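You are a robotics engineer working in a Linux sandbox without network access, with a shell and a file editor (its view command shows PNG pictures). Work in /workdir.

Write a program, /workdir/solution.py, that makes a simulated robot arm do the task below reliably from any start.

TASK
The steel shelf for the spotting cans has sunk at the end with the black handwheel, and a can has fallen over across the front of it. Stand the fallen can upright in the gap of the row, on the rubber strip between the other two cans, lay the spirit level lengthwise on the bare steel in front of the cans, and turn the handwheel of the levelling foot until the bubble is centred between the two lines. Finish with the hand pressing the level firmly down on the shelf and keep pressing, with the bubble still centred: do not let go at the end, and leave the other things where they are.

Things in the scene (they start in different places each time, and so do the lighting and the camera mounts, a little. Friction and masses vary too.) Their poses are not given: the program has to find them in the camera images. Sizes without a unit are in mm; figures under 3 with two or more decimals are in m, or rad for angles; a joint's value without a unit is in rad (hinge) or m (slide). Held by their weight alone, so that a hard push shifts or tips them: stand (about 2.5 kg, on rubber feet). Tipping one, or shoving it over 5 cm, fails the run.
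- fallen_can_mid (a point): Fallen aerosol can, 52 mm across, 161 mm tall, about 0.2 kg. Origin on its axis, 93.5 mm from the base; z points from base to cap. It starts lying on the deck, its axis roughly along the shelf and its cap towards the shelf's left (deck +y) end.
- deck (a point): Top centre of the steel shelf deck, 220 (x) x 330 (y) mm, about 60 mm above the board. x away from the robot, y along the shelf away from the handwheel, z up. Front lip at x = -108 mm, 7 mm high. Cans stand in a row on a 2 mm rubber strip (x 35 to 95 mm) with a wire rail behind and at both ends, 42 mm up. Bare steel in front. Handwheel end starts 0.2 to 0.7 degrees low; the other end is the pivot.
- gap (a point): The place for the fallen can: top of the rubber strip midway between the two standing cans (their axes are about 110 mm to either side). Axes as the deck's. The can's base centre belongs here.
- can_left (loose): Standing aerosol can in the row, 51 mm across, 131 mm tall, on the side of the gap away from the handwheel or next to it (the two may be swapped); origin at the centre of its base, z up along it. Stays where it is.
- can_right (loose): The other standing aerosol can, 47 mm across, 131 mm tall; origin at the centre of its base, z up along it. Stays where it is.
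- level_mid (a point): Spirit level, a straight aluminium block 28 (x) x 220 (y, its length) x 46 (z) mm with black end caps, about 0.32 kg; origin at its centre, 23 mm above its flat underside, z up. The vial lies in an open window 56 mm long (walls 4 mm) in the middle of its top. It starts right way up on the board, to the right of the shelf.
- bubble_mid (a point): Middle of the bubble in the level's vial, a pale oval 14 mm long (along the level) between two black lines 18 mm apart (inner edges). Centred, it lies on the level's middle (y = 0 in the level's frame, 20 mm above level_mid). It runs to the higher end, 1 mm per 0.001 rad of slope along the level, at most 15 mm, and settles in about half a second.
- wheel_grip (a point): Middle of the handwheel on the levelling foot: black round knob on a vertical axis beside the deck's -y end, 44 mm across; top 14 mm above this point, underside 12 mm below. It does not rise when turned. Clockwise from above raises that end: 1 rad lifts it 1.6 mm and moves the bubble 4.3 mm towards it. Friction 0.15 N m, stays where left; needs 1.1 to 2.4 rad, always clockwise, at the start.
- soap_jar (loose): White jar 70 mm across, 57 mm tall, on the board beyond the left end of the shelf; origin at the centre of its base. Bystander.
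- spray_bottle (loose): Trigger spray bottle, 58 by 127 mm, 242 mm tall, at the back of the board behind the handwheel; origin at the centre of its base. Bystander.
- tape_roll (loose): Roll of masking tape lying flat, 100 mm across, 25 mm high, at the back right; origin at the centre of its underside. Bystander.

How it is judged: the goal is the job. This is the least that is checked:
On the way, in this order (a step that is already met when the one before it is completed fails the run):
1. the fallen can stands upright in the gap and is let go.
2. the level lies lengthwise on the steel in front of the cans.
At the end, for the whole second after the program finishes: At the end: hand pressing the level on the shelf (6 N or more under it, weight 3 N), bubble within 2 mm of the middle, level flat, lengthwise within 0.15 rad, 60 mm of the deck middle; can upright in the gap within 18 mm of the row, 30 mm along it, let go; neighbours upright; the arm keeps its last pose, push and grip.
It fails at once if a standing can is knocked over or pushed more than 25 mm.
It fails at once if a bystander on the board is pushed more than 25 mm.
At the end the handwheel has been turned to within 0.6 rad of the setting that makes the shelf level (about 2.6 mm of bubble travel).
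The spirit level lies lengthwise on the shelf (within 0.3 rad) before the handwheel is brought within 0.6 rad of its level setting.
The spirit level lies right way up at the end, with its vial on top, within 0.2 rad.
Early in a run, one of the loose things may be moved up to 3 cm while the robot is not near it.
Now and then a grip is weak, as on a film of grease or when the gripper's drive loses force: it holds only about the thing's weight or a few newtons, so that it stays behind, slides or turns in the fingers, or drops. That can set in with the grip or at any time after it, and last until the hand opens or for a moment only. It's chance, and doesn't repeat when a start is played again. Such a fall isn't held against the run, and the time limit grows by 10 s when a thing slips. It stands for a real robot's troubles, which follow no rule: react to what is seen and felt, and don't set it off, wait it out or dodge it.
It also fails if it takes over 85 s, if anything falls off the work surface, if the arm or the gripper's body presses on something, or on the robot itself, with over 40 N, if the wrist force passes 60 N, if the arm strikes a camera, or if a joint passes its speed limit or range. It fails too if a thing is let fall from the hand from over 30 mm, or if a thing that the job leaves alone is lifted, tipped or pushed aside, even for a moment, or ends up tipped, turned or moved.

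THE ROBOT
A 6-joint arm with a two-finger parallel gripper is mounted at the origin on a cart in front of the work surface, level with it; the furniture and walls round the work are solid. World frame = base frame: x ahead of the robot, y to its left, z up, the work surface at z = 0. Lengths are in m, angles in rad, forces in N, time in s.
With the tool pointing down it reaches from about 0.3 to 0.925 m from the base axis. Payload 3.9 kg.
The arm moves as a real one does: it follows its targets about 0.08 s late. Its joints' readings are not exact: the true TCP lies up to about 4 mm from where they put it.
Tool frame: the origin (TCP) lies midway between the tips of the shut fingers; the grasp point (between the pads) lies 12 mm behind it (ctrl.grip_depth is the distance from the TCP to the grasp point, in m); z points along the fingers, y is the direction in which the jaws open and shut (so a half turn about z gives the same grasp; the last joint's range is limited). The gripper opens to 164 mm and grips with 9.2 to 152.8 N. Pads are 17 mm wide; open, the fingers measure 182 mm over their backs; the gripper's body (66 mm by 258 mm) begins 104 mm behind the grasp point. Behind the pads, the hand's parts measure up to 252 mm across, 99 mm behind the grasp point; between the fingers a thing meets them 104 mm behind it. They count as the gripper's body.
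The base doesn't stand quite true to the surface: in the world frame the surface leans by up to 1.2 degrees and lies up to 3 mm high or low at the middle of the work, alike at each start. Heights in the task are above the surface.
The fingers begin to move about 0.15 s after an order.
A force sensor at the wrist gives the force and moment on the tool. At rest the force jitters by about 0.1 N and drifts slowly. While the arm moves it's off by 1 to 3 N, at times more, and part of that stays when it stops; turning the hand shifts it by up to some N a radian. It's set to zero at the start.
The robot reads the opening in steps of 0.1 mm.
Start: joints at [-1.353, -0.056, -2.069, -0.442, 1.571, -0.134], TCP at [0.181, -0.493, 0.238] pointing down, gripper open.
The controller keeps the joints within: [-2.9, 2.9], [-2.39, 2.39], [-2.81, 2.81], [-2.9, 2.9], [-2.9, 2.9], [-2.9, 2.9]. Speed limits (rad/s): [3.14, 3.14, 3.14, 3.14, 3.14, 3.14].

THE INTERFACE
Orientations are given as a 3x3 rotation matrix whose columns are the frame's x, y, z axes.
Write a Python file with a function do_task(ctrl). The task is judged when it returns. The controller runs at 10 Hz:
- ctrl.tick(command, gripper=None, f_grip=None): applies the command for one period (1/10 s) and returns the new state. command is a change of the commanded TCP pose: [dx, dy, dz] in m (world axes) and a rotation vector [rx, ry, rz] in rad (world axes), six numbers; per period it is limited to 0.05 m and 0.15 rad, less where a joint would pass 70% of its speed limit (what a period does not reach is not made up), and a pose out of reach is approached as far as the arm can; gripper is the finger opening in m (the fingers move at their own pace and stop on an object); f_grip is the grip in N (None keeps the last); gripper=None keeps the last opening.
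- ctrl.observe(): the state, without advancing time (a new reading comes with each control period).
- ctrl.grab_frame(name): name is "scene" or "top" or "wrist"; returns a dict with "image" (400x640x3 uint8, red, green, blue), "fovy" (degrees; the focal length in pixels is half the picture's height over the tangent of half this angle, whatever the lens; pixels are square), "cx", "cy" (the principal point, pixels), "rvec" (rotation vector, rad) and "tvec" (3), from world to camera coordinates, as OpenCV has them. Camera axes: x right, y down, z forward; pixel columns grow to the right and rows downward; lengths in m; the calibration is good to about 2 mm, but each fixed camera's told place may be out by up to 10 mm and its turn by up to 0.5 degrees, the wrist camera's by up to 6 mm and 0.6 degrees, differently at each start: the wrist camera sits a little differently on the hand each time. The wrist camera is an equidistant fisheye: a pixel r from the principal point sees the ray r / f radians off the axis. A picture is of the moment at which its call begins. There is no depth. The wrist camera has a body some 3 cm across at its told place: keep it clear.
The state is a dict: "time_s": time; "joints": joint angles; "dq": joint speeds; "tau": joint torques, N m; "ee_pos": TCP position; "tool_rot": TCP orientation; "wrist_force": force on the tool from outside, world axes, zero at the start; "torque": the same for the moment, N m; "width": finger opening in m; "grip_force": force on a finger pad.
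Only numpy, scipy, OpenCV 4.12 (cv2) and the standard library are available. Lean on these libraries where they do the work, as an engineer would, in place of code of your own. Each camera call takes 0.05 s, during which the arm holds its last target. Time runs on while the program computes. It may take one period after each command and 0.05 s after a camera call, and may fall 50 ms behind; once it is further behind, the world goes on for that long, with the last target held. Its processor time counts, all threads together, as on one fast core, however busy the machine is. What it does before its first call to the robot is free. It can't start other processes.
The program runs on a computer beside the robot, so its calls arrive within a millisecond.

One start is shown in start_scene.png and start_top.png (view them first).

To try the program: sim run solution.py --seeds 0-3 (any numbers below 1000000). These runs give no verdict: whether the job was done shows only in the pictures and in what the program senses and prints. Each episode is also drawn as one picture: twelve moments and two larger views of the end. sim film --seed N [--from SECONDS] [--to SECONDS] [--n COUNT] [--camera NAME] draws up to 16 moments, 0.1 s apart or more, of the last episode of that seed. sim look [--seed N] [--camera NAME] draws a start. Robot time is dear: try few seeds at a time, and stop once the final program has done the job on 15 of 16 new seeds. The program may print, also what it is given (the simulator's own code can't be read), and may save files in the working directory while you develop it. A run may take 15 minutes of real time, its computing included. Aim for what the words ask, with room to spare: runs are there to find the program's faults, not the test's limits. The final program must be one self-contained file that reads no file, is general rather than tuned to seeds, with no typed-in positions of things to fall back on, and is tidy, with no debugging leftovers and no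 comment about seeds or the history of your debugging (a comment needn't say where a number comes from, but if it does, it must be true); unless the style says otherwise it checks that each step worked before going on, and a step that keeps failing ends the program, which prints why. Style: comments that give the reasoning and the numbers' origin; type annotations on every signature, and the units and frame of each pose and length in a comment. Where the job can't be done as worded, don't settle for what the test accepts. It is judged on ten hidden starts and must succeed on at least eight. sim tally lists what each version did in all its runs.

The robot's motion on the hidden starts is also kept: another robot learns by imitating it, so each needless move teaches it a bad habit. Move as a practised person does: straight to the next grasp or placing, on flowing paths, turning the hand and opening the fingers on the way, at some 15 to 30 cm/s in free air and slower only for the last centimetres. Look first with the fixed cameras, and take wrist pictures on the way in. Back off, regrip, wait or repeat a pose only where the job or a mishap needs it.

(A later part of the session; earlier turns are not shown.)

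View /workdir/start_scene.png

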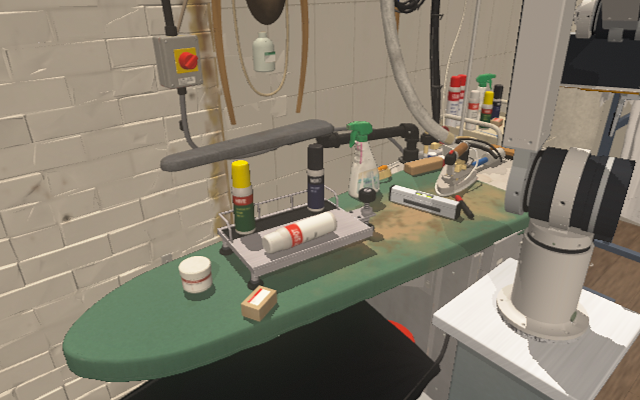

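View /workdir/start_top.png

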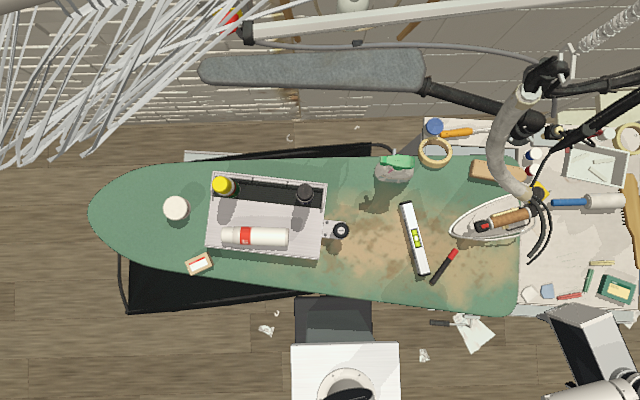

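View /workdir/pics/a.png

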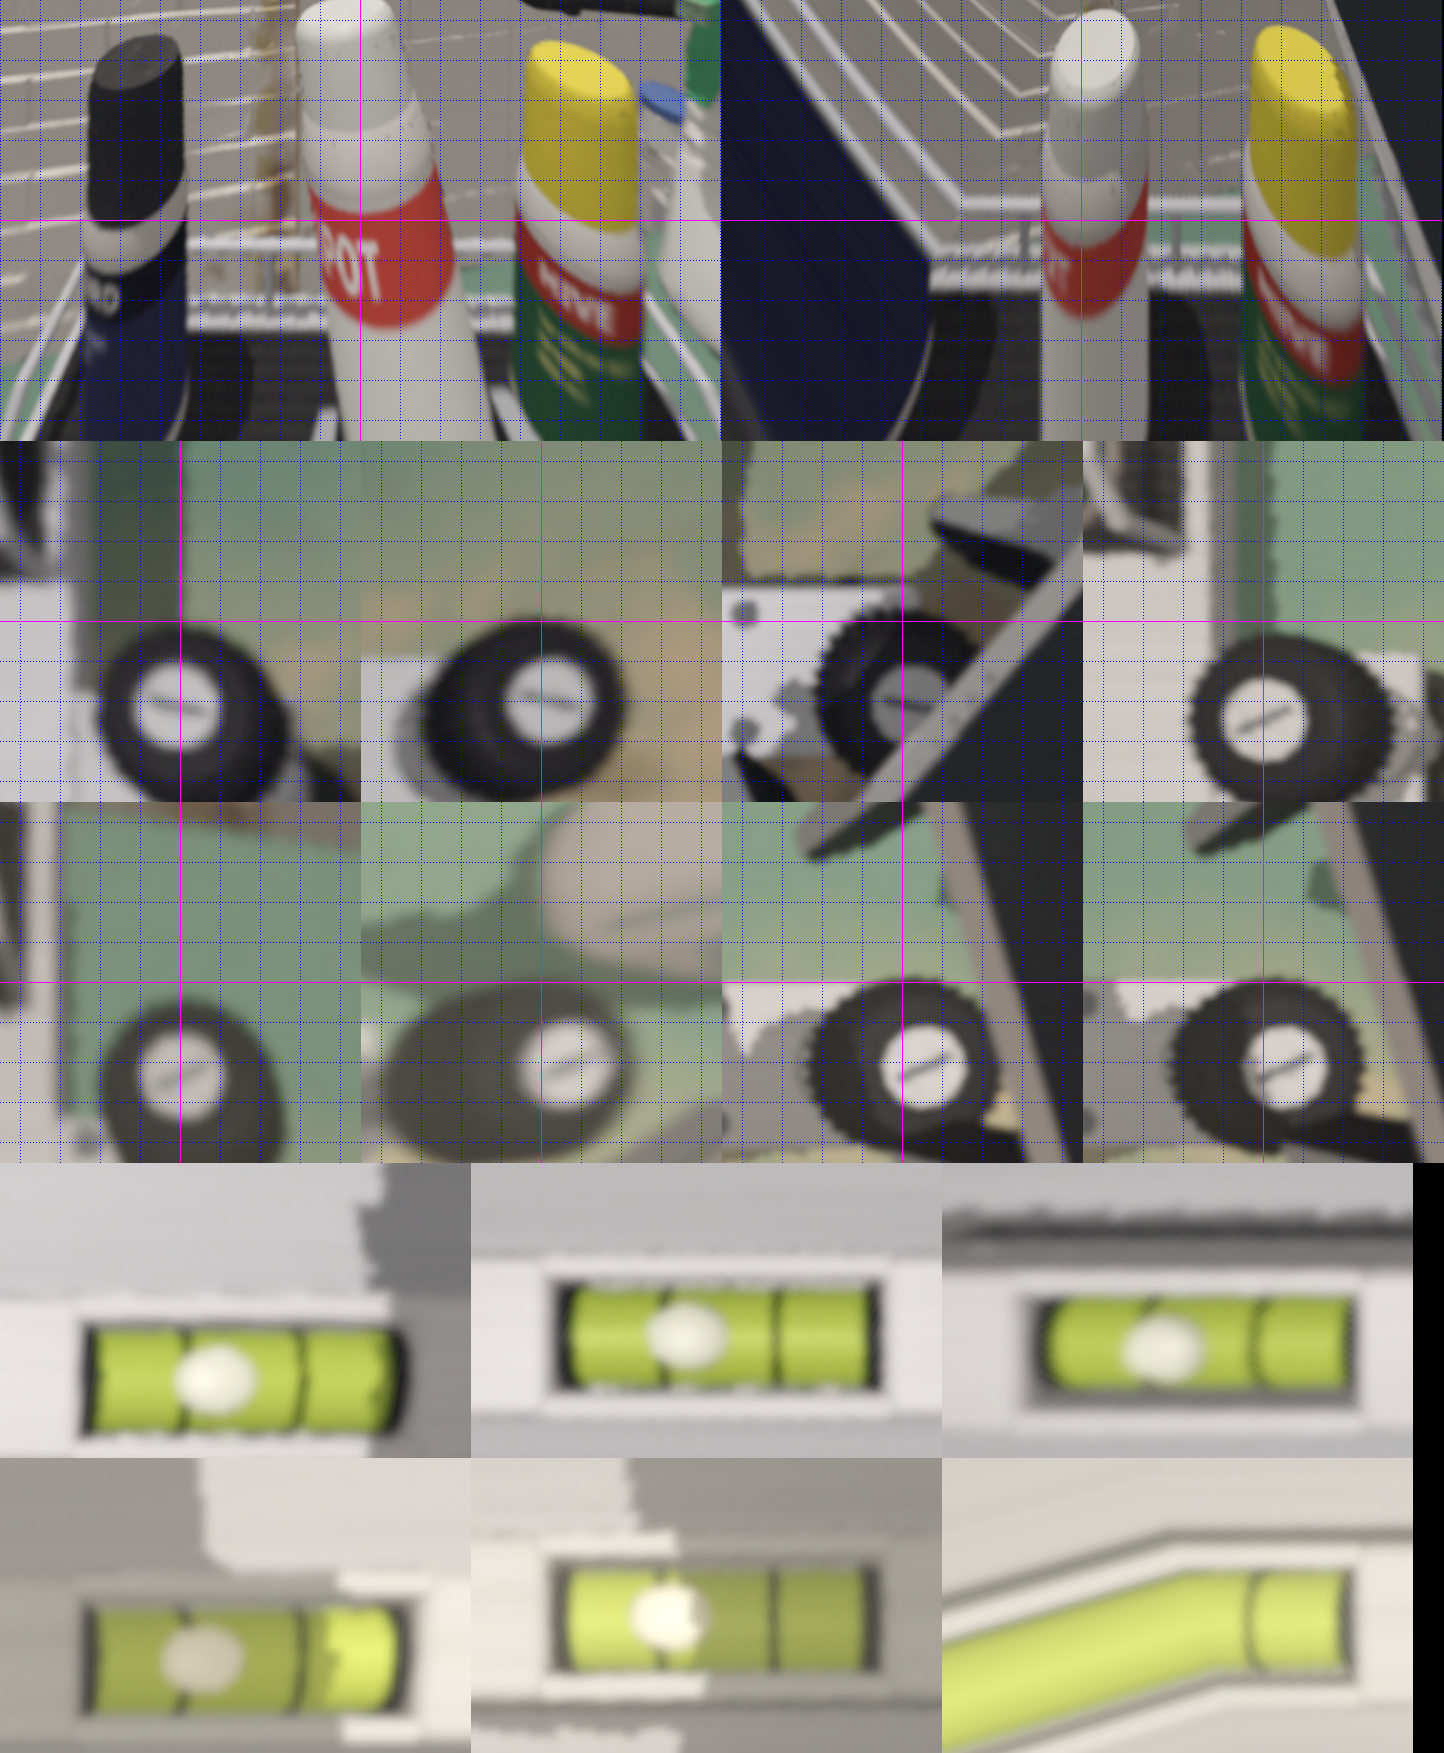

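```bash
cd /workdir; python3 - <<'E'
from ed import *
between('p_head.py','# Sizes measured','EX, EY','''# Sizes measured in the pictures. The cans are taller with their caps than the task says.
CAN_LENGTH, NEIGHBOUR_LENGTH, CAP_RADIUS = 0.187, 0.177, 0.023
BAND_MIDDLE, BAND_HALF_WIDTH = 0.120, 0.0145  # the fallen can's red band, from its base
LEVEL_BRIGHT_END = 0.104  # from the middle of the level to where a black end cap begins
WHEEL_TOP = np.array([-0.021, -0.216, 0.056])  # deck frame: the wheel is part of the shelf
WHEEL_DISC_RADIUS = 0.011  # the bright disc on the knob

''')
sub('p_head.py','''

# ---------------------------------------------------------------------------- geometry''','''

class Slipped(StepFailed):
    """The thing in the hand has gone."""


class Blocked(StepFailed):
    """The hand or its load met something on the way."""


# ---------------------------------------------------------------------------- geometry''')
sub('p_vis.py','''    tool: Array | None = None  # for a wrist picture, the tool's pose and the finger opening
''','''    tool: Array | None = None  # the tool's pose and the finger opening, for what the hand hides
''')
between('p_vis.py','        if self.tool is not None:\n            # Follow','def patch','''        if self.tool is None:
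            return seen
        # Boxes in the tool frame: the body, then each finger and its carrier.
        half = self.width / 2
        boxes = [([-0.034, -0.13, -0.36], [0.034, 0.13, -0.127])]
        for side in (-1, 1):
            boxes += [([-0.011, side * (half - 0.002), -0.13], [0.011, side * (half + 0.018), 0.004]),
                      ([-0.031, side * (half + 0.01), -0.13], [0.031, side * 0.13, -0.11])]
        eye = to_local(self.tool, self.camera[:3, 3])
        inverse = 1 / (np.moveaxis(to_local(self.tool, points) - eye, -1, 0) + 1e-12)
        for corners in boxes:
            a, b = (((corner - eye) * inverse.T).T for corner in corners)
            enter, leave = np.minimum(a, b).max(0), np.maximum(a, b).min(0)
            seen &= (enter > np.minimum(leave, 1)) | (leave < 0)
        return seen


''')
between('p_vis.py','def find_neighbour','def fit_level','''def can_evidence(views: list[View], cans: Array) -> Array:
    """For each of a stack of can poses, how well the pictures show a red band on white there.

    A plain view scores about 10, a hidden can 0, and a wrong pose less than that.
    """
    heights = np.array([-0.075, -0.045, -0.022, -0.009, 0, 0.009, 0.022]) + BAND_MIDDLE
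    in_band = np.repeat(abs(heights - BAND_MIDDLE) < BAND_HALF_WIDTH, 3)
    axes, scores = cans[:, :3, 2], np.zeros(len(cans))
    for view in views:
        sight = unit(view.camera[:3, 3] - cans[:, :3, 3] - BAND_MIDDLE * axes)
        across = np.cross(axes, sight)
        side_on = np.linalg.norm(across, axis=1) > 0.3  # end on, the can hides its own side
        across = unit(across)
        facing = np.cross(across, axes)
        ring = np.stack([0.6 * facing - 0.8 * across, facing, 0.6 * facing + 0.8 * across], 1)
        points = (cans[:, None, None, :3, 3] + heights[:, None, None] * axes[:, None, None]
                  + CAN_RADIUS * ring[:, None]).reshape(len(cans), -1, 3)
        rgb = view.colours(points)
        white = (metal(rgb) > 0.12 * brightness(rgb)) & (brightness(rgb) > 80) & (redness(rgb) < 0.15)
        votes = np.where(in_band, np.where(redness(rgb) > 0.25, 1, -0.7), np.where(white, 0.3, -1))
        scores += (votes * view.sees(points)).sum(1) * side_on
    return scores


def find_standing_can(views: list[View], deck: Array, near: Array, within: float) -> Array | None:
    """Pose of the white can if it stands upright within a distance of a point (deck frame)."""
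    places = patch(deck @ pose(near), within, within, 0.005).reshape(-1, 3)
    cans = pose(places, deck[:3, :3])
    scores = can_evidence(views, cans) - 20 * np.linalg.norm(to_local(deck, places) - near, axis=1)
    if scores.max() < 5 * len(views):
        return None
    return fit_can(views, cans[scores.argmax()], [0.004, 0.004, 0, 0, 0, 0], (4, 2))[0]


def find_held_can(views: list[View], tool: Array, hold: Array) -> Array:
    """The tool's pose in the can's frame: `hold`, unless the can has turned or slid in the pads."""
    pivot = tool @ pose(-0.008 * EZ)
    angles, slides = grid(np.radians(np.arange(-102, 103, 6)), np.arange(-4, 5) * 0.009).T
    expected = tool @ np.linalg.inv(hold)
    cans = (pivot @ pose(rotation=turn(EY, angles)) @ np.linalg.inv(pivot) @ expected
            @ pose(np.outer(slides, EZ)))
    scores = can_evidence(views, cans) - 2 * abs(angles) - 50 * abs(slides)
    if scores.max() < 3:
        return hold
    # Turn the can's frame about its axis so that its y axis is the one it can swivel on.
    best = cans[scores.argmax()]
    can = pose(best[:3, 3], np.c_[np.cross(tool[:3, 1], best[:3, 2]), tool[:3, 1], best[:3, 2]])
    can, matches = fit_can(views, can, [0.015, 0.001, 0.01, 0, 0.12, 0], (8, 3))
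    moved = to_local(expected, to_world(can, np.outer([0, BAND_MIDDLE], EZ)))
    print('held', np.degrees(angles[scores.argmax()]), slides[scores.argmax()], scores.max(), matches, moved)
    if matches < 14 or np.linalg.norm(moved - np.outer([0, BAND_MIDDLE], EZ), axis=1).max() < 0.01:
        return hold
    return np.linalg.inv(can) @ tool


def find_neighbour(views: list[View], deck: Array, side: int) -> Array | None:
    """Base centre (deck frame) of the standing can on one side of the gap.

    The search is for the outline of a yellow or black cap, and the bright rim round the base.
    """
    around = turn(EZ, np.linspace(0, 2 * np.pi, 16, endpoint=False)) @ EX

    def scores(places: Array) -> Array:
        total, weight = np.zeros(len(places)), np.full(len(places), 6.0)
        for view in views:
            sight = unit(places.mean(0) + NEIGHBOUR_LENGTH * EZ - to_local(deck, view.camera[:3, 3]))
            far = around @ unit(sight * [1, 1, 0]) > -0.1
            flank = unit(np.cross(EZ, sight))
            radial = np.vstack([around[far], [-flank] * 3, [flank] * 3])
            heights = np.r_[np.full(far.sum(), NEIGHBOUR_LENGTH - 0.002), [0.137, 0.15, 0.163] * 2]
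            outline = places[:, None] + (CAP_RADIUS - 0.001) * radial + heights[:, None] * EZ
            across = unit(radial - np.outer(radial @ sight, sight))
            inner, outer = (view.colours(to_world(deck, outline + k * across))
                            for k in (-0.003, 0.003))
            cap = (yellowness(inner) > 0.35) | ((brightness(inner) < 105) & (greenness(inner) < 0.1))
            contrast = np.minimum(np.linalg.norm(inner - outer, axis=-1) / 100, 1)
            inside, rim, outside = (
                brightness(view.colours(to_world(deck, places[:, None] + r * around[~far] + z * EZ)))
                for r, z in ((0.0245, 0.014), (0.0245, 0.004), (0.028, 0.002)))
            ridge = np.clip((rim - np.maximum(inside, outside)) / 25, 0, 1)
            base = places[:, None] + 0.0245 * around[~far]
            seen = view.sees(to_world(deck, np.concatenate([outline, base], 1)))
            total += (np.c_[cap * contrast, ridge] * seen).sum(1)
            weight += seen.sum(1)
        return total / weight

    best = np.array([ROW_X, side * ROW_PITCH, 0])
    for half_x, half_y, step in ((0.032, 0.04, 0.004), (0.004, 0.004, 0.001)):
        places = patch(pose(best), half_x, half_y, step).reshape(-1, 3)
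        values = scores(places)
        best = places[values.argmax()]
    print('nb', best, values.max())
    return best if values.max() > 0.35 else None


''')
between('p_vis.py','def find_wheel','def find_bottle','''def read_bubble(view: View, level: Array) -> float | None:
    """The bubble's place along the level's y axis, or None if the vial is not plainly seen.

    The two lines lie evenly between the ends of the liquid. The ends are the better reference:
    the bubble hides one line whenever it is off centre.
    """
    step = 0.0002
    points = patch(level @ pose(BUBBLE_HEIGHT * EZ), 0.014, 0.04, step)
    yellow = yellowness(view.colours(points))
    rows = np.nonzero(yellow > 0.25)[0]
    if len(rows) * step**2 < 0.0003:
        return None
    middle = round(rows.mean())
    profile = yellow[max(middle - 8, 0):middle + 9].mean(0)
    liquid = np.flatnonzero(profile > (np.percentile(profile, 85) + 0.08) / 2)
    if len(liquid) < 2 or not view.sees(points[middle, liquid[[0, -1]]]).all():
        return None
    widest = np.diff(liquid).argmax()
    before, after = liquid[widest:widest + 2]
    print('bubble', (before + after - liquid[0] - liquid[-1]) / 2 * step, (liquid[-1] - liquid[0]) * step, (after - before) * step)
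    # The liquid is about 50 mm long and the bubble 14 mm.
    if abs((liquid[-1] - liquid[0]) * step - 0.05) > 0.004 or abs((after - before) * step - 0.014) > 0.003:
        return None
    return float(before + after - liquid[0] - liquid[-1]) / 2 * step


''')
between('p_col.py','def can_spheres','def bottle_spheres','''def can_spheres(can: Array, length: float = CAN_LENGTH) -> Array:
    """A can at the given pose as rows of (world centre, radius); small ones make the cap's rim."""
    rim = (CAP_RADIUS - 0.007) * turn(EZ, np.arange(8) * np.pi / 4) @ EX + (length - 0.005) * EZ
    heights = np.r_[np.linspace(0.024, length - 0.065, 6), length - 0.043, length - 0.023]
    radii = [CAN_RADIUS] * 6 + [CAP_RADIUS + 0.001] * 2 + [0.007] * 8
    return np.c_[to_world(can, np.vstack([np.outer(heights, EZ), rim])), radii]


''')
between('p_col.py','def plan_path','def timed','''def plan_path(opening: Array, goal: Array, entries: Sequence[Array], obstacles: Obstacles,
              width: float, load: Array, via: Array | None) -> Array:
    """Densely spaced tool poses along one smooth curve to the goal.

    The curve sets off along the three poses of `opening` and comes in straight, without
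    turning, from one of `entries` (world offsets from the goal). Its middle is drawn towards the
    pose `via`, if any, and bulges up and towards the robot no more than clearance needs.
    """
    spline = BSpline(np.r_[0, 0, 0, 0.12, 0.3, 0.7, 0.88, 1, 1, 1], np.eye(7), 2)
    turning = Slerp([0, 1], Rotation.from_matrix([opening[-1, :3, :3], goal[:3, :3]]))

    def curve(weights: Array, entry: Array, bulge: Array) -> Array:
        middle = via
        if middle is None:
            middle = pose((opening[-1, :3, 3] + goal[:3, 3] + entry) / 2,
                          turning(bulge[2]).as_matrix())
        controls = np.array([*opening, shifted(middle, bulge[1] * EZ - bulge[0] * EX),
                             shifted(goal, entry), shifted(goal, entry / 2), goal])
        spins = Rotation.from_matrix(controls[:, :3, :3] @ middle[:3, :3].T).as_rotvec()
        return pose(weights @ controls[:, :3, 3],
                    Rotation.from_rotvec(weights @ spins).as_matrix() @ middle[:3, :3])

    # Rows of (towards the robot, up, share of the turn made by the middle), cheapest first.
    bulges = grid([0, 0.04, 0.09], [0, 0.035, 0.07, 0.105, 0.15], [0.5, 0.25, 0.75])
    bulges = bulges[np.argsort(bulges[:, 0] + bulges[:, 1] + 0.2 * abs(bulges[:, 2] - 0.5))]
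    probes = spline(np.linspace(0.13, 0.87, 24))
    ends = obstacles.clearance(np.array([opening[0], goal]), width).min()
    wanted, best, margin = np.clip(ends - 0.002, 0.006, 0.013), None, 0.0
    for bulge, entry in itertools.product(bulges, entries):
        gap = obstacles.clearance_under_way(curve(probes, entry, bulge), width, load).min()
        if gap > margin:
            best, margin = (entry, bulge), gap
        if gap >= wanted:
            break
    print('  path', best, round(margin,4), round(wanted,4))
    if best is None:
        raise StepFailed("there is no clear path for the hand")
    return curve(spline(np.linspace(0, 1, 150)), *best)


''')
sub('p_col.py','''def timed(path: Array, start_speed: float = 0.0, pace: float = 1.0) -> Array:
    """One tool pose per control period along a dense path, speeding up and slowing smoothly."""
''','''def timed(path: Array, start_share: float = 0.0) -> Array:
    """One tool pose per period along a dense path, from a share of full speed smoothly to rest."""
''')
sub('p_col.py',']) / pace + 1e-6',']) + 1e-6')
sub('p_col.py','(start_speed / TOP_SPEED)**2','start_share**2')
sub('p_col.py','''def straight(''','''def steered(poses: Array, goal: Array) -> Array:
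    """The last few poses of a move, eased over to a slightly different goal early on."""
    shift = goal[:3, 3] - poses[-1, :3, 3]
    spin = Rotation.from_matrix(goal[:3, :3] @ poses[-1, :3, :3].T).as_rotvec()
    ramp = np.minimum(np.arange(1, len(poses) + 1) / max(len(poses) - 3, 2), 1)[:, None]
    ramp = ramp**2 * (3 - 2 * ramp)
    return pose(poses[:, :3, 3] + ramp * shift,
                Rotation.from_rotvec(ramp * spin).as_matrix() @ poses[:, :3, :3])


def straight(''')
E
cat > p_arm.py <<'E'
# ---------------------------------------------------------------------------- the arm

class Arm:
    """The controller, with the commanded tool pose kept track of."""

    def __init__(self, ctrl: Any) -> None:
        self.ctrl = ctrl
        self.state = ctrl.observe()
        self.target = self.tool  # commanded pose
        self.twist = np.zeros(6)  # commanded shift and rotation vector per second, world axes
        self.leave: Array | None = None  # world offset with which the next move must set off
        self.opening: float = self.state["width"]  # commanded
        self.grip = 40.0
        self.held_width: float | None = None  # opening on the thing being carried
        self.wrist = View.of(ctrl.grab_frame("wrist"), fisheye=True)
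        self.told_mount = np.linalg.inv(self.tool) @ self.wrist.camera  # tool frame
        self.mount = calibrate_wrist(self.wrist, self.tool, self.opening)  # tool frame

    @property
    def tool(self) -> Array:
        """The measured tool pose."""
        return pose(self.state["ee_pos"], self.state["tool_rot"])

    @property
    def force(self) -> Array:
        """The force on the tool, world axes."""
        return np.array(self.state["wrist_force"])

    def step(self, target: Array) -> None:
        """Command a tool pose for one period; raises Slipped if a carried thing is lost."""
        command = np.r_[target[:3, 3] - self.target[:3, 3],
                        Rotation.from_matrix(target[:3, :3] @ self.target[:3, :3].T).as_rotvec()]
        self.state = self.ctrl.tick(command, gripper=self.opening, f_grip=self.grip)
        self.target, self.twist = target, command / PERIOD
        if self.held_width is not None and self.state["width"] < self.held_width - 0.014:
            self.held_width = None
            raise Slipped("it slipped out of the fingers")

    def wait(self, seconds: float) -> None:
        """Hold the commanded pose."""
        for _ in range(round(seconds / PERIOD)):
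            self.step(self.target)

    def look(self, name: str) -> View:
        """Take a picture; a wrist picture gets the calibrated camera pose."""
        self.state = self.ctrl.observe()
        view = View.of(self.ctrl.grab_frame(name), fisheye=name == "wrist")
        view.tool, view.width = self.tool, self.state["width"]
        if view.fisheye:
            view.tool = view.camera @ np.linalg.inv(self.told_mount)
            view.camera = view.tool @ self.mount
        return view

    def last_sight(self, poses: Array, points: Array, spare: int) -> int:
        """How many poses to follow for the wrist camera's last good view of the world points.

        At least `spare` poses are left over.
        """
        seen = np.array([replace(self.wrist, camera=tool @ self.mount, tool=tool,
                                 width=self.opening).sees(points).mean()
                         for tool in poses[:max(len(poses) - spare, 1)]])
        return int(np.flatnonzero(seen >= 0.9 * seen.max())[-1]) + 1

    def route(self, goal: Array, entries: Sequence[Array], obstacles: Obstacles,
              load: Array = NO_LOAD, via: Array | None = None) -> Array:
        """Timed poses to the goal (see plan_path), carrying on from the present motion."""
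        lead = 0.15 * self.twist if self.leave is None else np.r_[self.leave, 0, 0, 0]
        leads = np.outer([0, 0.5, 1], lead)
        opening = pose(self.target[:3, 3] + leads[:, :3],
                       Rotation.from_rotvec(leads[:, 3:]).as_matrix() @ self.target[:3, :3])
        self.leave = None
        path = plan_path(opening, goal, entries, obstacles, self.held_width or self.opening, load, via)
        return timed(path, max(np.linalg.norm(self.twist[:3]) / TOP_SPEED,
                               np.linalg.norm(self.twist[3:]) / TOP_TURN))

    def follow(self, poses: Array) -> None:
        """Run through one tool pose per period; backs off and raises Blocked at a bump."""
        trail, forces = [self.target], [self.force]
        for target in poses:
            self.step(target)
            # Only a quick change counts: turning the hand shifts the reading by several N.
            trail, forces = trail[-2:] + [target], forces[-4:] + [self.force]
            if np.linalg.norm(forces[-1] - forces[0]) > 12:
                self.step(trail[0])
                self.wait(0.2)
                raise Blocked("the hand met something on its way")

    def stop(self) -> None:
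        """Come smoothly to rest."""
        while np.linalg.norm(self.twist) > 0.08:
            change = 0.4 * self.twist * PERIOD
            self.step(pose(self.target[:3, 3] + change[:3],
                           Rotation.from_rotvec(change[3:]).as_matrix() @ self.target[:3, :3]))
        self.twist = np.zeros(6)

    def give_way(self, rest: Array) -> Array:
        """World shift for one period that eases a force of more than 3 N beyond `rest`."""
        load = self.force - rest
        return unit(load) * np.clip((np.linalg.norm(load) - 3) * 0.3 / STIFFNESS, 0, 0.0015)

    def close_on(self, width: float, grip: float) -> None:
        """Shut the fingers on a thing of the given width, letting it centre the hand."""
        rest = self.force
        self.opening, self.grip = 0.0, grip
        for tick in range(15):
            before = self.state["width"]
            self.step(shifted(self.target, self.give_way(rest)))
            if tick >= 2 and before - self.state["width"] < 0.002:
                break
        if abs(self.state["width"] - width) > 0.008:
            raise StepFailed(f"the fingers shut to {1000 * self.state['width']:.0f} mm, "
                             f"not {1000 * width:.0f} mm")

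    def open_to(self, width: float) -> None:
        """Let go, and wait until the fingers are nearly at the given opening."""
        self.held_width, self.opening = None, width
        for _ in range(15):
            self.step(self.target)
            if self.state["width"] > width - 0.008:
                return

    def touch_down(self, furthest: float) -> Array:
        """Go down at 15 mm/s until 2.5 N pushes back; returns the force reading from before."""
        readings, step = [self.force], 0.0015
        for _ in range(round(furthest / step)):
            self.step(shifted(self.target, -step * EZ))
            rest = np.median(readings[:5], axis=0)
            if self.force[2] - rest[2] > 2.5:
                self.step(shifted(self.target, 0.7 * step * EZ))  # what the arm had yet to follow
                return rest
            readings.append(self.force)
        raise StepFailed("nothing was felt where the shelf should be")

    def swing(self, axis: Array, angle: float, gripping: bool) -> None:
        """Turn the hand about a world axis through its pads; a gripped knob may recentre it."""
        centre = to_world(self.target, -WHEEL_TIP_DEPTH * EZ)
        relative, rest = shifted(self.target, -centre), self.force
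        ticks = int(np.ceil(abs(angle) / (0.7 * TOP_TURN * PERIOD))) + 1
        for share in np.arange(1, ticks + 1) / ticks:
            if gripping:
                centre = centre + self.give_way(rest)
                rest = 0.9 * rest + 0.1 * self.force  # follows the shift that turning causes
            self.step(pose(centre, turn(axis, angle * share**2 * (3 - 2 * share))) @ relative)


E
python3 - <<'E'
from ed import *
sub('p_col.py','PERIOD = 0.1\n','PERIOD = 0.1\nSTIFFNESS = 8000.0  # N/m, of the arm pushing on the shelf, as measured\n')
sub('p_job.py','LEVEL_GRIP_HEIGHT = 0.024  # TCP above the level\'s underside\n','''LEVEL_GRIP_HEIGHT = 0.024  # TCP above the level's underside
WHEEL_TIP_DEPTH = 0.006  # TCP beyond the point, 11 mm under the knob's top, that the hand turns on
HOVER = 0.007  # height above the expected touch from which the hand goes down by feel
PRESS_FORCE = 12.0  # the task asks for 3 N on top of the level's weight
BUBBLE_TOLERANCE = 0.001  # half of what the task allows
''')
between('p_job.py','def choose_stroke',None,'''def choose_level_grasp(level: Array, obstacles: Obstacles) -> Array:
    """Tool pose on the level: upright over its middle if there is room, else rolled or along it."""
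    yaws, rolls, along = grid([-np.pi / 2, np.pi / 2], [0, -0.16, 0.16, -0.32, 0.32],
                              [0, -0.025, 0.025, -0.05, 0.05]).T
    tools = level @ pose(np.outer(along, EY) + LEVEL_GRIP_HEIGHT * EZ,
                         turn(EY, rolls) @ pointing_down(yaws))
    room = obstacles.clearance(tools, LEVEL_OPENING)
    merits = (np.minimum(room, 0.012) - 0.01 * abs(rolls) - 0.05 * abs(along)
              + 0.001 * tools[:, :2, 0] @ [1, 1])  # camera forward or left: the least turning
    if room[merits.argmax()] < 0.003:
        raise StepFailed("the hand has no room to grasp the level")
    return tools[merits.argmax()]


def choose_strokes(wheel: Array, obstacles: Obstacles, angle: float) -> tuple[Array, int]:
    """Tool pose to grip the wheel in, and the number of equal strokes for a turn (anticlockwise).

    The hand's body would sweep through the right can and the spray bottle. Leaning it away from
    them widens the free arc, so that fewer strokes are needed.
    """
    step = np.radians(3)
    yaws, choices = np.arange(-0.9, 2.3, step), []
    for lean in np.radians([0, 10, 20, 27, 34, 40]):
        rotations = wheel[:3, :3] @ pointing_down(yaws) @ turn(EY, lean)
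        tools = pose(to_world(wheel, -0.011 * EZ) + WHEEL_TIP_DEPTH * rotations[:, :, 2], rotations)
        room = obstacles.clearance(tools, WHEEL_OPENING)
        for margin, penalty in ((0.012, 0), (0.006, 3)):
            for begin, end in np.flatnonzero(np.diff(np.r_[0, room > margin, 0])).reshape(-1, 2):
                arc = (end - begin - 1) * step
                if arc > 0.15:
                    strokes = int(np.ceil(abs(angle) / arc))
                    middle = (begin + end - 1) / 2
                    cost = (strokes + penalty + 0.5 * lean - min(arc - abs(angle) / strokes, 0.2)
                            + 0.2 * abs(yaws[round(middle)] - 0.5))
                    choices.append((cost, tools[round(middle - angle / strokes / step / 2)], strokes))
    if not choices:
        raise StepFailed("the hand has no room to turn the handwheel")
    return min(choices, key=lambda choice: choice[0])[1:]


# ---------------------------------------------------------------------------- the job

class Job:
    """What is known of the scene, and the steps of the task."""

    def __init__(self, ctrl: Any) -> None:
        self.arm = Arm(ctrl)
        top, self.first_scene = self.arm.look("top"), self.arm.look("scene")
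        # The fixed cameras' poses are up to 15 mm out. Once the wrist camera has found the deck,
        # from_top carries the top camera's findings over by the difference between the two decks.
        self.deck = self.top_deck = find_deck(top)
        self.surveyed = False
        self.can = self.first_can = find_lying_can(top, DECK_HEIGHT + CAN_RADIUS)
        self.level = find_level(top, 0.0)
        self.top_bottle = find_bottle(top)
        if self.can is None or self.level is None or self.top_bottle is None:
            raise StepFailed("the top camera does not show the fallen can, level and spray bottle")
        self.top_level = self.level
        self.scene_error = np.zeros(3)  # of the scene camera's told place, world axes
        self.neighbours = [np.array([ROW_X, side * ROW_PITCH, 0]) for side in (1, -1)]  # deck frame
        self.bubble = 0.0  # along the deck's y axis

    # ---- what is where

    def from_top(self, frame: Array) -> Array:
        """World pose of something as the top camera has it."""
        return self.deck @ np.linalg.inv(self.top_deck) @ frame

    def look_scene(self) -> View:
        """A picture from the scene camera, with its place corrected."""
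        view = self.arm.look("scene")
        return replace(view, camera=shifted(view.camera, -self.scene_error))

    def note_bystanders(self) -> None:
        """Update the level and the bottle, which may have been moved, if the top camera sees them."""
        top = self.arm.look("top")
        level, bottle = find_level(top, 0.0), find_bottle(top)
        self.top_level = self.top_level if level is None else level
        self.top_bottle = self.top_bottle if bottle is None else bottle

    def note_neighbours(self, views: list[View]) -> None:
        """Update whichever standing cans the wrist pictures show."""
        for index, side in enumerate((1, -1)):
            base = find_neighbour(views, self.deck, side)
            if base is not None:
                self.neighbours[index] = base

    def survey(self, views: list[View]) -> None:
        """Locate the deck and the standing cans in wrist pictures."""
        deck, matches = fit_deck(views, self.deck, [0.01, 0.01, 0.004, 0.012, 0.012, 0.02], (16, 4, 2))
        print('deck', matches, deck[:3,3], deck[:3,2], heading(deck[:,0]), self.deck[:3,3])
        if matches < 25:
            raise StepFailed("the wrist camera does not find the deck's edges")
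        self.can, self.deck = deck @ np.linalg.inv(self.deck) @ self.can, deck
        self.surveyed = True
        self.note_neighbours(views)

    @property
    def gap(self) -> Array:
        """Pose of the place for the can's base."""
        middle = np.clip((self.neighbours[0][1] + self.neighbours[1][1]) / 2, -0.008, 0.008)
        return self.deck @ pose([ROW_X, middle, STRIP_HEIGHT])

    def obstacles(self, *more: Array, wheel: bool = True) -> Obstacles:
        """The standing cans, the end rails, the bottle and the wheel, and any more spheres."""
        shelf = grid(np.linspace(STRIP_FRONT, DECK_HALF_X, 5), [-0.16, 0.16], [RAIL_HEIGHT], [0.005])
        if wheel:
            shelf = np.vstack([shelf, np.r_[WHEEL_TOP - 0.018 * EZ, WHEEL_RADIUS + 0.002]])
        return Obstacles(self.deck, np.vstack(
            [can_spheres(self.deck @ pose(base), NEIGHBOUR_LENGTH) for base in self.neighbours]
            + [np.c_[to_world(self.deck, shelf[:, :3]), shelf[:, 3]],
               bottle_spheres(self.from_top(self.top_bottle)), *more]))

    def stand_back(self, opening: float) -> None:
        """After a mishap, let go and draw back to where all three cameras have a clear view."""
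        arm = self.arm
        arm.held_width = None
        arm.stop()
        arm.open_to(opening)
        arm.leave = 0.05 * unit(EZ - arm.target[:3, 2] - 0.3 * EX)
        lookout = self.deck @ pose([-0.16, -0.12, 0.22], pointing_down(0.4) @ turn(EY, 0.3))
        arm.follow(arm.route(lookout, [np.zeros(3)], self.obstacles()))

    # ---- the can

    def find_can_again(self) -> None:
        """After a mishap, find the can, lying or standing, once it has stopped rolling."""
        self.stand_back(CAN_OPENING + 0.008)
        previous = None
        for _ in range(12):
            top = self.arm.look("top")
            can = find_lying_can(top, DECK_HEIGHT + CAN_RADIUS)
            if can is None:
                can = find_standing_can([self.arm.look("wrist"), self.look_scene()], self.deck,
                                        np.zeros(3), 0.12)
            else:
                middle = to_local(self.top_deck, to_world(can, CAN_MIDDLE * EZ))
                if (abs(middle[:2]) > [DECK_HALF_X, DECK_HALF_Y]).any():
                    can = find_lying_can(top, CAN_RADIUS)
                can = None if can is None else self.from_top(can)
            if can is not None and previous is not None and abs(can - previous)[:3, 3].max() < 0.004:
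                self.can = can
                return
            previous = can
            self.arm.wait(0.2)
        raise StepFailed("the can is nowhere to be seen at rest")

    def grasp_can(self) -> None:
        """Go to the can, correcting the grasp from wrist pictures on the way, and grip it."""
        arm = self.arm
        arm.opening = CAN_OPENING
        choice = choose_can_grasp(self.can, self.gap, self.obstacles())

        def route(via: Array | None = None) -> Array:
            grasp = self.can @ can_grasps(choice[None])[0]
            back, axis = -grasp[:3, 2], self.can[:3, 2]
            across = unit(back - (back @ axis) * axis)
            entries = [0.07 * across, 0.075 * unit(across + back), 0.075 * unit(across - 0.4 * EX)]
            return arm.route(grasp, entries, self.obstacles(can_spheres(self.can)), via=via)

        if self.surveyed:
            views = [arm.look("wrist")]
        else:
            # Come in over the front of the shelf with the camera tipped towards the row: one
            # picture from afar has both standing cans, a later one has the fallen can close by.
            short = to_local(self.deck, to_world(self.can, choice[0] * EZ))[1] - 0.04
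            poses = route(self.deck @ pose([-0.13, short, 0.21], pointing_down(0.4) @ turn(EY, 0.4)))
            row = np.vstack([grid([-0.1, STRIP_FRONT], [-0.16, 0.16], [0]),
                             grid([ROW_X], [-0.13, 0.13], [0.14, NEIGHBOUR_LENGTH])])
            near = arm.last_sight(poses, to_world(self.can, np.outer([0, 0.06, 0.12, 0.18], EZ)), 13)
            far = min(arm.last_sight(poses, to_world(self.deck, row), 13), near - 4)
            views = []
            for part in (poses[:far], poses[far:near]):
                arm.follow(part)
                views.append(arm.look("wrist"))
            self.survey(views)
        lying = abs(self.can[2, 2]) < 0.5
        spread = [0.002, 0.015, 0.015, 0.08, 0, 0] if lying else [0.005, 0.005, 0, 0, 0, 0]
        can, matches = fit_can(views, self.can, spread, (24, 5, 3))
        print('can', matches, to_local(self.deck, can[:3,3]), to_local(self.deck, self.can[:3,3]), heading(can[:,2])-heading(self.can[:,2]))
        if matches >= 20:
            self.can = can
        choice = choose_can_grasp(self.can, self.gap, self.obstacles(), choice)
        print('choice', choice, self.obstacles().clearance(self.can @ can_grasps(choice[None]), CAN_OPENING))
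        arm.follow(route())
        arm.close_on(2 * CAN_RADIUS, 70)
        arm.held_width = arm.state["width"]

    def carry_can(self) -> None:
        """Swing the held can upright and into the gap from the front, and set it down."""
        arm = self.arm
        self.note_bystanders()
        first = self.from_top(self.first_can)
        seen, matches = fit_can([self.first_scene], first, [0.01, 0.01, 0.01, 0, 0, 0], (9, 3, 2))
        if matches >= 14:
            self.scene_error = seen[:3, 3] - first[:3, 3]
        print('scene', matches, self.scene_error, 'width', arm.held_width)
        hold = np.linalg.inv(self.can) @ arm.tool  # the tool's pose in the can's frame
        hold[:3, 3] -= (hold[:3, 3] @ hold[:3, 1]) * hold[:3, 1]  # the fingers have centred it
        grasp, lift = arm.target, 0.05 * unit(EZ - 0.3 * EX)
        entries = [self.deck[:3, :3] @ [x, 0, z] for x, z in ((-0.045, 0.025), (-0.07, 0.03))]

        def route() -> Array:
            goals, merits = stand_options(self.gap, hold[None], self.obstacles())
            if merits[0] < 0.002:
                raise Slipped("the can has turned too far in the fingers to be stood up")
            return arm.route(shifted(goals[0], HOVER * EZ), entries, self.obstacles(),
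                             can_spheres(np.linalg.inv(hold)))

        arm.leave = lift
        poses = route()
        arm.follow(poses[:5])
        view = arm.look("wrist")
        if find_held_can([view], view.tool, hold) is not hold:
            arm.stop()  # one end has stayed on the deck: lay it back
            arm.follow(steered(timed(straight(arm.target, grasp[:3, 3] - arm.target[:3, 3])), grasp))
            raise Slipped("the can turned in the fingers as it was lifted")
        poses = poses[5:]
        for _ in range(4):
            try:
                arm.follow(poses[:-5])
                views = [arm.look("wrist"), self.look_scene()]
                seen = find_held_can(views, views[0].tool, hold)
                if seen is hold:
                    arm.follow(poses[-5:])
                    break
                print("The can has shifted in the fingers; allowing for that.")
                hold = seen
                arm.stop()
            except Blocked:
                print("The can met something short of the gap; lifting it clear.")
            arm.leave = 0.025 * unit(EZ - EX)
            poses = route()
        else:
            raise Slipped("the can keeps shifting in the fingers")
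        arm.touch_down(0.03)
        print('can down', to_local(self.deck, (arm.tool @ np.linalg.inv(hold))[:3,3]))
        self.can = self.gap
        arm.open_to(CAN_OPENING + 0.008)
        self.note_neighbours(views[:1])

    def can_is_in_gap(self, can: Array | None) -> bool:
        """Whether a can at this pose stands in the gap, with a third of the tolerance to spare."""
        return bool(can is not None and can[2, 2] > 0.99
                    and (abs(to_local(self.gap, can[:3, 3])[:2]) < [0.012, 0.02]).all())

    def stand_can(self, again: bool) -> None:
        """First step: stand the can in the gap, and see that it stands while going on."""
        arm = self.arm
        if again:
            self.find_can_again()
            if self.can_is_in_gap(self.can):
                return
        self.grasp_can()
        self.carry_can()
        self.note_bystanders()
        arm.leave = 0.075 * unit(-arm.target[:3, 2] * [1, 1, 0.5])
        obstacles = self.obstacles(can_spheres(self.can))
        poses = arm.route(choose_level_grasp(self.from_top(self.top_level), obstacles),
                          [0.07 * EZ], obstacles)
        arm.follow(poses[:6])
        arm.opening = LEVEL_OPENING
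        arm.follow(poses[6:len(poses) // 2])
        can = find_standing_can([self.look_scene()], self.deck, to_local(self.deck, self.gap[:3, 3]),
                                0.025)
        print('stands', None if can is None else to_local(self.gap, can[:3,3]))
        if not self.can_is_in_gap(can):
            raise StepFailed("the can is not standing in the gap")

    # ---- the level

    def find_level_again(self) -> None:
        """After a mishap, find the level on the board or on the deck."""
        self.stand_back(LEVEL_OPENING + 0.01)
        for _ in range(3):
            top = self.arm.look("top")
            level = find_level(top, DECK_HEIGHT)
            if level is None or (abs(to_local(self.top_deck, level[:3, 3])[:2])
                                 > [DECK_HALF_X, DECK_HALF_Y]).any():
                level = find_level(top, 0.0)
            if level is not None:
                self.top_level = level
                return
            self.arm.wait(0.3)
        raise StepFailed("the level is not to be seen with its vial up")

    def grasp_level(self) -> None:
        """Go to the level, correcting the grasp from a wrist picture, and grip it."""
        arm, obstacles = self.arm, self.obstacles(can_spheres(self.can))
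        arm.opening = LEVEL_OPENING
        self.level = self.from_top(self.top_level)
        poses = arm.route(choose_level_grasp(self.level, obstacles), [0.07 * EZ], obstacles)
        top_face = grid([0], np.linspace(-0.1, 0.1, 9), [LEVEL_HEIGHT])
        near = arm.last_sight(poses, to_world(self.level, top_face), 8)
        arm.follow(poses[:near])
        level, matches = fit_level([arm.look("wrist")], self.level, [0.015, 0.015, 0.003, 0, 0, 0.05],
                                   (14, 4, 2))
        print('level', matches, level[:3,3], self.level[:3,3], heading(level[:,0])-heading(self.level[:,0]), near, len(poses))
        if matches < 12:
            raise StepFailed("the level is not where it was")
        arm.follow(steered(poses[near:], level @ np.linalg.inv(self.level) @ poses[-1]))
        self.level = level
        arm.close_on(2 * LEVEL_HALF_WIDTH, 60)
        arm.held_width = arm.state["width"]

    def carry_level(self) -> None:
        """Carry the level to the deck and set it down on its front edge, rolled back a little.

        Held flat, the hand's body would strike the can in the gap. The roll is well short of the
        0.55 rad at which the level would topple, so it settles flat as the fingers open.
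        """
        arm, obstacles = self.arm, self.obstacles(can_spheres(self.can))
        along = (arm.tool[:3, 3] - self.level[:3, 3]) @ arm.tool[:3, 0]
        hold = pose([0, along, LEVEL_GRIP_HEIGHT], pointing_down(np.pi / 2))  # in the level's frame
        rolled = (self.deck @ pose((LEVEL_X - LEVEL_HALF_WIDTH) * EX,
                                   turn(EY, -np.radians(np.arange(23)))) @ pose(LEVEL_HALF_WIDTH * EX))

        def route() -> Array:
            goals = shifted(rolled @ hold, HOVER * EZ)
            room = obstacles.clearance(rolled @ hold, WHEEL_OPENING)
            print('roll', np.minimum(room, 0.011).argmax())
            return arm.route(goals[np.minimum(room, 0.011).argmax()], [0.04 * unit(EZ - 0.3 * EX)],
                             obstacles, level_spheres(np.linalg.inv(hold)))

        arm.leave = 0.05 * EZ
        for _ in range(4):
            poses = route()
            try:
                arm.follow(poses[:-6])
                view = arm.look("wrist")
                expected = view.tool @ np.linalg.inv(hold)
                level, matches = fit_level([view], expected, [0, 0.01, 0.01, 0.15, 0, 0], (20, 5, 2))
                ends = grid([0], [-LEVEL_HALF_LENGTH, LEVEL_HALF_LENGTH], [0])
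                print('held level', matches, to_local(expected, to_world(level, ends)) - ends)
                if matches < 14 or abs(to_local(expected, to_world(level, ends)) - ends).max() < 0.012:
                    arm.follow(poses[-6:])
                    break
                print("The level has shifted in the fingers; allowing for that.")
                hold = np.linalg.inv(level) @ view.tool
                arm.stop()
            except Blocked:
                if np.linalg.norm(arm.target[:3, 3] - poses[-1, :3, 3]) < 0.03:
                    break  # it has slid down in the fingers, and is on the steel already
                print("The level met something on the way; lifting it clear.")
            arm.leave = 0.025 * unit(EZ - 0.3 * EX)
        else:
            raise Slipped("the level keeps shifting in the fingers")
        arm.touch_down(0.035)
        print('level down', to_local(self.deck, arm.tool[:3,3])-to_local(self.deck, poses[-1,:3,3])+HOVER*EZ)
        arm.open_to(WHEEL_OPENING)
        self.level = self.deck @ pose(LEVEL_X * EX)

    def read_level(self) -> None:
        """Update the level's pose and its bubble from a wrist picture; it has to lie lengthwise."""
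        view = self.arm.look("wrist")
        level, matches = fit_level([view], self.level, [0.008, 0.008, 0.002, 0, 0, 0.04], (12, 4, 2))
        bubble = read_bubble(view, level)
        on_deck = np.linalg.inv(self.deck) @ level
        print('read', matches, on_deck[:3,3], heading(on_deck[:,0]), bubble)
        if matches < 12 or bubble is None:
            raise StepFailed("the level's vial is not to be seen on the shelf")
        if abs(heading(on_deck[:, 0])) > 0.08 or np.hypot(*on_deck[:2, 3]) > 0.058:
            raise StepFailed("the level does not lie lengthwise in the middle of the shelf")
        self.level, self.bubble = level, bubble

    def wheel_route(self, angle: float) -> tuple[Array, int]:
        """Timed poses to the grip on the wheel for a turn (anticlockwise), and its strokes."""
        can = can_spheres(self.can)
        grip, strokes = choose_strokes(self.deck @ pose(WHEEL_TOP), self.obstacles(can, wheel=False),
                                       angle)
        print('strokes', angle, strokes, heading(grip[:,0]), np.degrees(np.arccos(-grip[2,2])))
        return self.arm.route(grip, [-0.05 * grip[:3, 2], 0.05 * EZ],
                              self.obstacles(can, level_spheres(self.level))), strokes

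    def lay_level(self, again: bool) -> None:
        """Second step: lay the level on the steel, and read it while going on to the wheel."""
        arm = self.arm
        if again:
            self.find_level_again()
        self.grasp_level()
        self.carry_level()
        arm.leave = 0.055 * unit(EZ - 0.15 * EX)
        poses = self.wheel_route(-1.75)[0]  # the middle of the range that the task gives
        # By 0.7 s the bubble has settled; read it where the camera is most nearly above it.
        offsets = ((poses @ arm.mount)[6:-8, :2, 3] - self.level[:2, 3]) @ self.level[:2, 1]
        arm.follow(poses[:7 + (abs(offsets).argmin() if len(offsets) else 0)])
        self.read_level()

    # ---- the wheel, and the press

    def turn_wheel(self) -> None:
        """Turn the wheel by what the bubble asks for, in as few strokes as there is room for."""
        arm, angle = self.arm, -self.bubble / BUBBLE_PER_RAD
        arm.opening = WHEEL_OPENING
        poses, strokes = self.wheel_route(angle)
        arm.follow(poses[:-4])
        expected = self.deck @ pose(WHEEL_TOP)
        wheel, matches = fit_wheel([arm.look("wrist")], expected, [0.005, 0.005, 0.002, 0, 0, 0],
                                   (9, 4, 2))
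        print('wheel', matches, to_local(expected, wheel[:3,3]))
        shift = wheel[:3, 3] - expected[:3, 3] if matches >= 8 else np.zeros(3)
        arm.follow(steered(poses[-4:], shifted(poses[-1], shift)))
        for stroke in range(strokes):
            if stroke:
                arm.swing(self.deck[:3, 2], -angle / strokes, gripping=False)
            arm.close_on(2 * WHEEL_RADIUS, 45)
            arm.swing(self.deck[:3, 2], angle / strokes, gripping=True)
            arm.open_to(WHEEL_OPENING)
        arm.leave = 0.045 * unit(EZ - arm.target[:3, 2])

    def centre_bubble_and_press(self, again: bool) -> None:
        """Last step: turn the wheel, check the bubble on the way to the level, and press on it.

        The open fingertips press on either side of the vial, which stays in view between them.
        """
        arm = self.arm
        if again:
            arm.stop()
            arm.open_to(WHEEL_OPENING)
            arm.leave = 0.04 * EZ
        if abs(self.bubble) > BUBBLE_TOLERANCE:
            self.turn_wheel()
        arm.opening = 0.072

        def hover() -> Array:
            return self.level @ pose((LEVEL_HEIGHT + HOVER) * EZ, pointing_down(0.0))

        poses = arm.route(hover(), [0.04 * EZ],
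                          self.obstacles(can_spheres(self.can), level_spheres(self.level)))
        vial = to_world(self.level, grid([-0.01, 0.01], [-0.03, 0.03], [BUBBLE_HEIGHT]))
        near = arm.last_sight(poses, vial, 5)
        arm.follow(poses[:near])
        self.read_level()
        if abs(self.bubble) > BUBBLE_TOLERANCE:
            raise StepFailed(f"the bubble is {1000 * self.bubble:.1f} mm off centre")
        arm.follow(steered(poses[near:], hover()))
        rest = arm.touch_down(0.02)
        for _ in range(8):  # also long enough for the bubble to settle under the load
            short = PRESS_FORCE - (arm.force - rest)[2]
            arm.step(shifted(arm.target, -EZ * np.clip(0.5 * short / STIFFNESS, -0.001, 0.001)))
        pressed, push = read_bubble(arm.look("wrist"), self.level), (arm.force - rest)[2]
        if pressed is not None:  # the hand's body may hide the vial from this close
            self.bubble = pressed
        if push < PRESS_FORCE / 2 or abs(self.bubble) > 1.5 * BUBBLE_TOLERANCE:
            raise StepFailed(f"pressing with {push:.1f} N, bubble {1000 * self.bubble:.1f} mm off")
        print(f"Done: pressing with {push:.1f} N, bubble {1000 * self.bubble:.1f} mm from centre.")


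def attempt(step: Callable[[bool], None], name: str) -> None:
    """Do a step, up to four times; it is told whether it has been tried before."""
    for count in range(4):
        try:
            return step(count > 0)
        except StepFailed as trouble:
            print(f"{name}, try {count + 1}: {trouble}.")
    raise StepFailed(f"{name.lower()} keeps failing")


def do_task(ctrl: Any) -> None:
    """Do the whole job, or print why it could not be done."""
    try:
        job = Job(ctrl)
        attempt(job.stand_can, "Standing the can")
        attempt(job.lay_level, "Laying the level")
        attempt(job.centre_bubble_and_press, "Centring the bubble")
    except StepFailed as trouble:
        print(f"Giving up: {trouble}.")
''')
E
sh b.sh; sim run dev.py --seeds 0-1
```

```text
seed 0: ran (49.21 s, 0.06 s of it while the program computed)
  peaks (forces smoothed over 0.04 s; joint_speed as a share of its limit): {'wrist_N': 10.86, 'joint_speed': 0.53}
  printed:
      path (array([-0.0199,  0.0049,  0.0669]), array([0. , 0. , 0.5])) 0.0259 0.006
    deck 89 [0.5506 0.1457 0.0602] [-0.0028 -0.0073  1.    ] -0.1420427352415249 [0.5566 0.1481 0.06  ]
    nb [0.066 0.115 0.   ] 0.6441526487469673
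    nb [ 0.064 -0.103  0.   ] 0.6310244690288197
    can 86 [-0.0565 -0.1138  0.0226] [-0.0567 -0.1146  0.026 ] 0.016979912188481938
    choice [ 0.045   0.6981 -0.2967  0.009 ] [0.0244]
      path (array([-0.0202,  0.0039,  0.0669]), array([0. , 0. , 0.5])) 0.0258 0.006
    scene 52 [-0.0085 -0.0039 -0.007 ] width 0.05103
      path (array([-0.0446,  0.0062,  0.0249]), array([0. , 0. , 0.5])) 0.0183 0.013
    held 0.0 0.0 10.600000000000001 28 [[ 0.0033  0.0001 -0.0037]
     [-0.0003  0.0012  0.1162]]
    held 0.0 0.0 8.2 31 [[ 0.004   0.0001 -0.0016]
     [ 0.0017  0.0008  0.1184]]
    can down [ 0.0654  0.0059 -0.0012]
    nb [0.07  0.115 0.   ] 0.7173560006277901
    nb [ 0.065 -0.105  0.   ] 0.6766899426778158
      path (array([0.  , 0.  , 0.07]), array([0.  , 0.07, 0.5 ])) 0.0144 0.01
    stands [-0.0043  0.0013 -0.    ]
      path (array([0.  , 0.  , 0.07]), array([0. , 0. , 0.5])) 0.0155 0.013
    level 25 [ 0.5139 -0.2269 -0.003 ] [ 0.5127 -0.2241 -0.0026] -0.009424868737303527 4 14
    roll 19
      path (array([-0.0115,  0.    ,  0.0383]), array([0.09, 0.15, 0.5 ])) 0.0123 0.0111
    held level 13 [[-0.     -0.003   0.0083]
     [ 0.     -0.0032 -0.0011]]
    level down [ 0.0009 -0.     -0.0034]
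    strokes -1.75 2 0.6858265820271344 0.45085522149535834
      path (array([-0.0001, -0.0004,  0.05  ]), array([0. , 0. , 0.5])) 0.0192 0.006
    bubble 0.005200000000000001 0.051800000000000006 0.0114
    read 6 [-0.0503 -0.0019 -0.    ] -0.09660756155868513 0.005200000000000001
    Laying the level, try 1: the level's vial is not to be seen on the shelf.
      path (array([0., 0., 0.]), array([0. , 0. , 0.5])) 0.0415 0.013
      path (array([0.  , 0.  , 0.07]), array([0. , 0. , 0.5])) 0.0278 0.0117
    level 26 [0.4968 0.1521 0.0612] [0.4911 0.1532 0.0601] -0.14302155336632738 7 19
    roll 19
      path (array([-0.0115,  0.    ,  0.0383]), array([0. , 0. , 0.5])) 0.0224 0.0067
    held level 14 [[ 0.     -0.0011 -0.0004]
     [ 0.     -0.0032 -0.0306]]
    The level has shifted in the fingers; allowing for that.
    roll 17
      path (array([-0.0115,  0.    ,  0.0383]), array([0. , 0. , 0.5])) 0.0257 0.013
    held level 14 [[-0.      0.0002 -0.0005]
     [-0.      0.0002 -0.0031]]
    level down [ 0.0003 -0.0002 -0.0071]
    strokes -1.75 2 0.6858265820271344 0.45085522149535834
      path (array([-0.0001, -0.0004,  0.05  ]), array([0. , 0. , 0.5])) 0.0192 0.006
    bubble 0.0058000000000000005 0.050800000000000005 0.014
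    read 20 [-0.0569 -0.0024 -0.0001] 0.005751589506669039 0.0058000000000000005
    strokes -1.3488372093023258 1 0.9469003989755155 20.436305510186298
      path (array([-0.0101, -0.0142,  0.0469]), array([0. , 0. , 0.5])) 0.019 0.006
    wheel 20 [ 0.0011  0.0002 -0.0165]
      path (array([0.  , 0.  , 0.04]), array([0. , 0. , 0.5])) 0.0076 0.006
    read 22 [-0.0698  0.0013 -0.0005] 0.007314911613310805 None
    Centring the bubble, try 1: the level's vial is not to be seen on the shelf.
    strokes -1.3488372093023258 1 0.9469003989755155 20.436305510186298
      path (array([-0.0101, -0.0142,  0.0469]), array([0. , 0. , 0.5])) 0.019 0.006
    wheel 20 [ 0.0008  0.0001 -0.016 ]
      path (array([0.  , 0.  , 0.04]), array([0. , 0. , 0.5])) 0.0081 0.006
    read 20 [-0.0667  0.0015  0.0001] 0.005501941733467517 None
    Centring the bubble, try 2: the level's vial is not to be seen on the shelf.
    strokes -1.3488372093023258 1 0.9469003989755155 20.436305510186298
      path (array([-0.0101, -0.0142,  0.0469]), array([0. , 0. , 0.5])) 0.019 0.006
    wheel 20 [ 0.0009  0.0001 -0.0163]
      path (array([0.  , 0.  , 0.04]), array([0. , 0. , 0.5])) 0.0081 0.006
    read 22 [-0.0673  0.0017  0.0002] 0.004722662179712686 None
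    Centring the bubble, try 3: the level's vial is not to be seen on the shelf.
    strokes -1.3488372093023258 1 0.9469003989755155 20.436305510186298
      path (array([-0.0101, -0.0142,  0.0469]), array([0. , 0. , 0.5])) 0.019 0.006
    wheel 20 [ 0.0008  0.0002 -0.0168]
      path (array([0.  , 0.  , 0.04]), array([0. , 0. , 0.5])) 0.008 0.006
    read 22 [-0.0679  0.0017 -0.0001] 0.002918300442419554 None
    Centring the bubble, try 4: the level's vial is not to be seen on the shelf.
    Giving up: centring the bubble keeps failing.
    key 116861
seed 1: stopped at 26.40 s: the program stopped with an error, or used up its computing time (26.4 s, 0.05 s of it while the program computed)
  peaks (forces smoothed over 0.04 s; joint_speed as a share of its limit): {'wrist_N': 11.06, 'joint_speed': 0.46}
  printed:
    Traceback (most recent call last):
      File "/workdir/dev.py", line 1531, in do_task
        pickle.dump(dict(log=r.log,fr=r.fr,job={k:v for k,v in vars(j).items() if isinstance(v,(np.ndarray,list,float))},mount=j.arm.mount,told=j.arm.told_mount),open(f'/workdir/data/run{key}.pkl','wb'))
        ~~~~~~~~~~~^^^^^^^^^^^^^^^^^^^^^^^^^^^^^^^^^^^^^^^^^^^^^^^^^^^^^^^^^^^^^^^^^^^^^^^^^^^^^^^^^^^^^^^^^^^^^^^^^^^^^^^^^^^^^^^^^^^^^^^^^^^^^^^^^^^^^^^^^^^^^^^^^^^^^^^^^^^^^^^^^^^^^^^^^^^^^^^^^^^^^^^^
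    OSError: [Errno 27] File too large
      path (array([-0.0238, -0.0028,  0.0658]), array([0. , 0. , 0.5])) 0.0257 0.006
    deck 56 [0.5469 0.2132 0.0561] [ 0.0253 -0.0047  0.9997] 0.14282727804734116 [0.5381 0.2267 0.06  ]
    nb [0.059 0.12  0.   ] 0.4154479926632297
    nb [ 0.065 -0.118  0.   ] 0.4597865793440077
    can 69 [-0.0677 -0.0675  0.0201] [-0.0646 -0.0679  0.026 ] -0.003866473056598707
    choice [ 0.132   0.9599 -0.3491  0.009 ] [0.011]
      path (array([-0.0221, -0.0033,  0.0663]), array([0. , 0. , 0.5])) 0.0272 0.0063
    scene 46 [ 0.0076 -0.0032 -0.0132] width 0.051345
      path (array([-0.0685, -0.0101,  0.0317]), array([0. , 0. , 0.5])) 0.0108 0.009
    can down [0.0673 0.0013 0.005 ]
    nb [0.059 0.118 0.   ] 0.5384633881705148
    nb [ 0.059 -0.118  0.   ] 0.6055042478773329
      path (array([0.  , 0.  , 0.07]), array([0. , 0. , 0.5])) 0.0158 0.0103
    stands None
    Standing the can, try 1: the can is not standing in the gap.
      path (array([0., 0., 0.]), array([0. , 0. , 0.5])) 0.0594 0.013
    Standing the can, try 2: the can is nowhere to be seen at rest.
      path (array([0., 0., 0.]), array([0. , 0. , 0.5])) 0.0626 0.013
    Standing the can, try 3: the can is nowhere to be seen at rest.
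      path (array([0., 0., 0.]), array([0. , 0. , 0.5])) 0.0626 0.013
    Standing the can, try 4: the can is nowhere to be seen at rest.
    Giving up: standing the can keeps failing.
    key 114332
seed 0 drawn, picture: /workdir/pics/film_22_0.png
seed 1 drawn, picture: /workdir/pics/film_22_1.png
2 run
```

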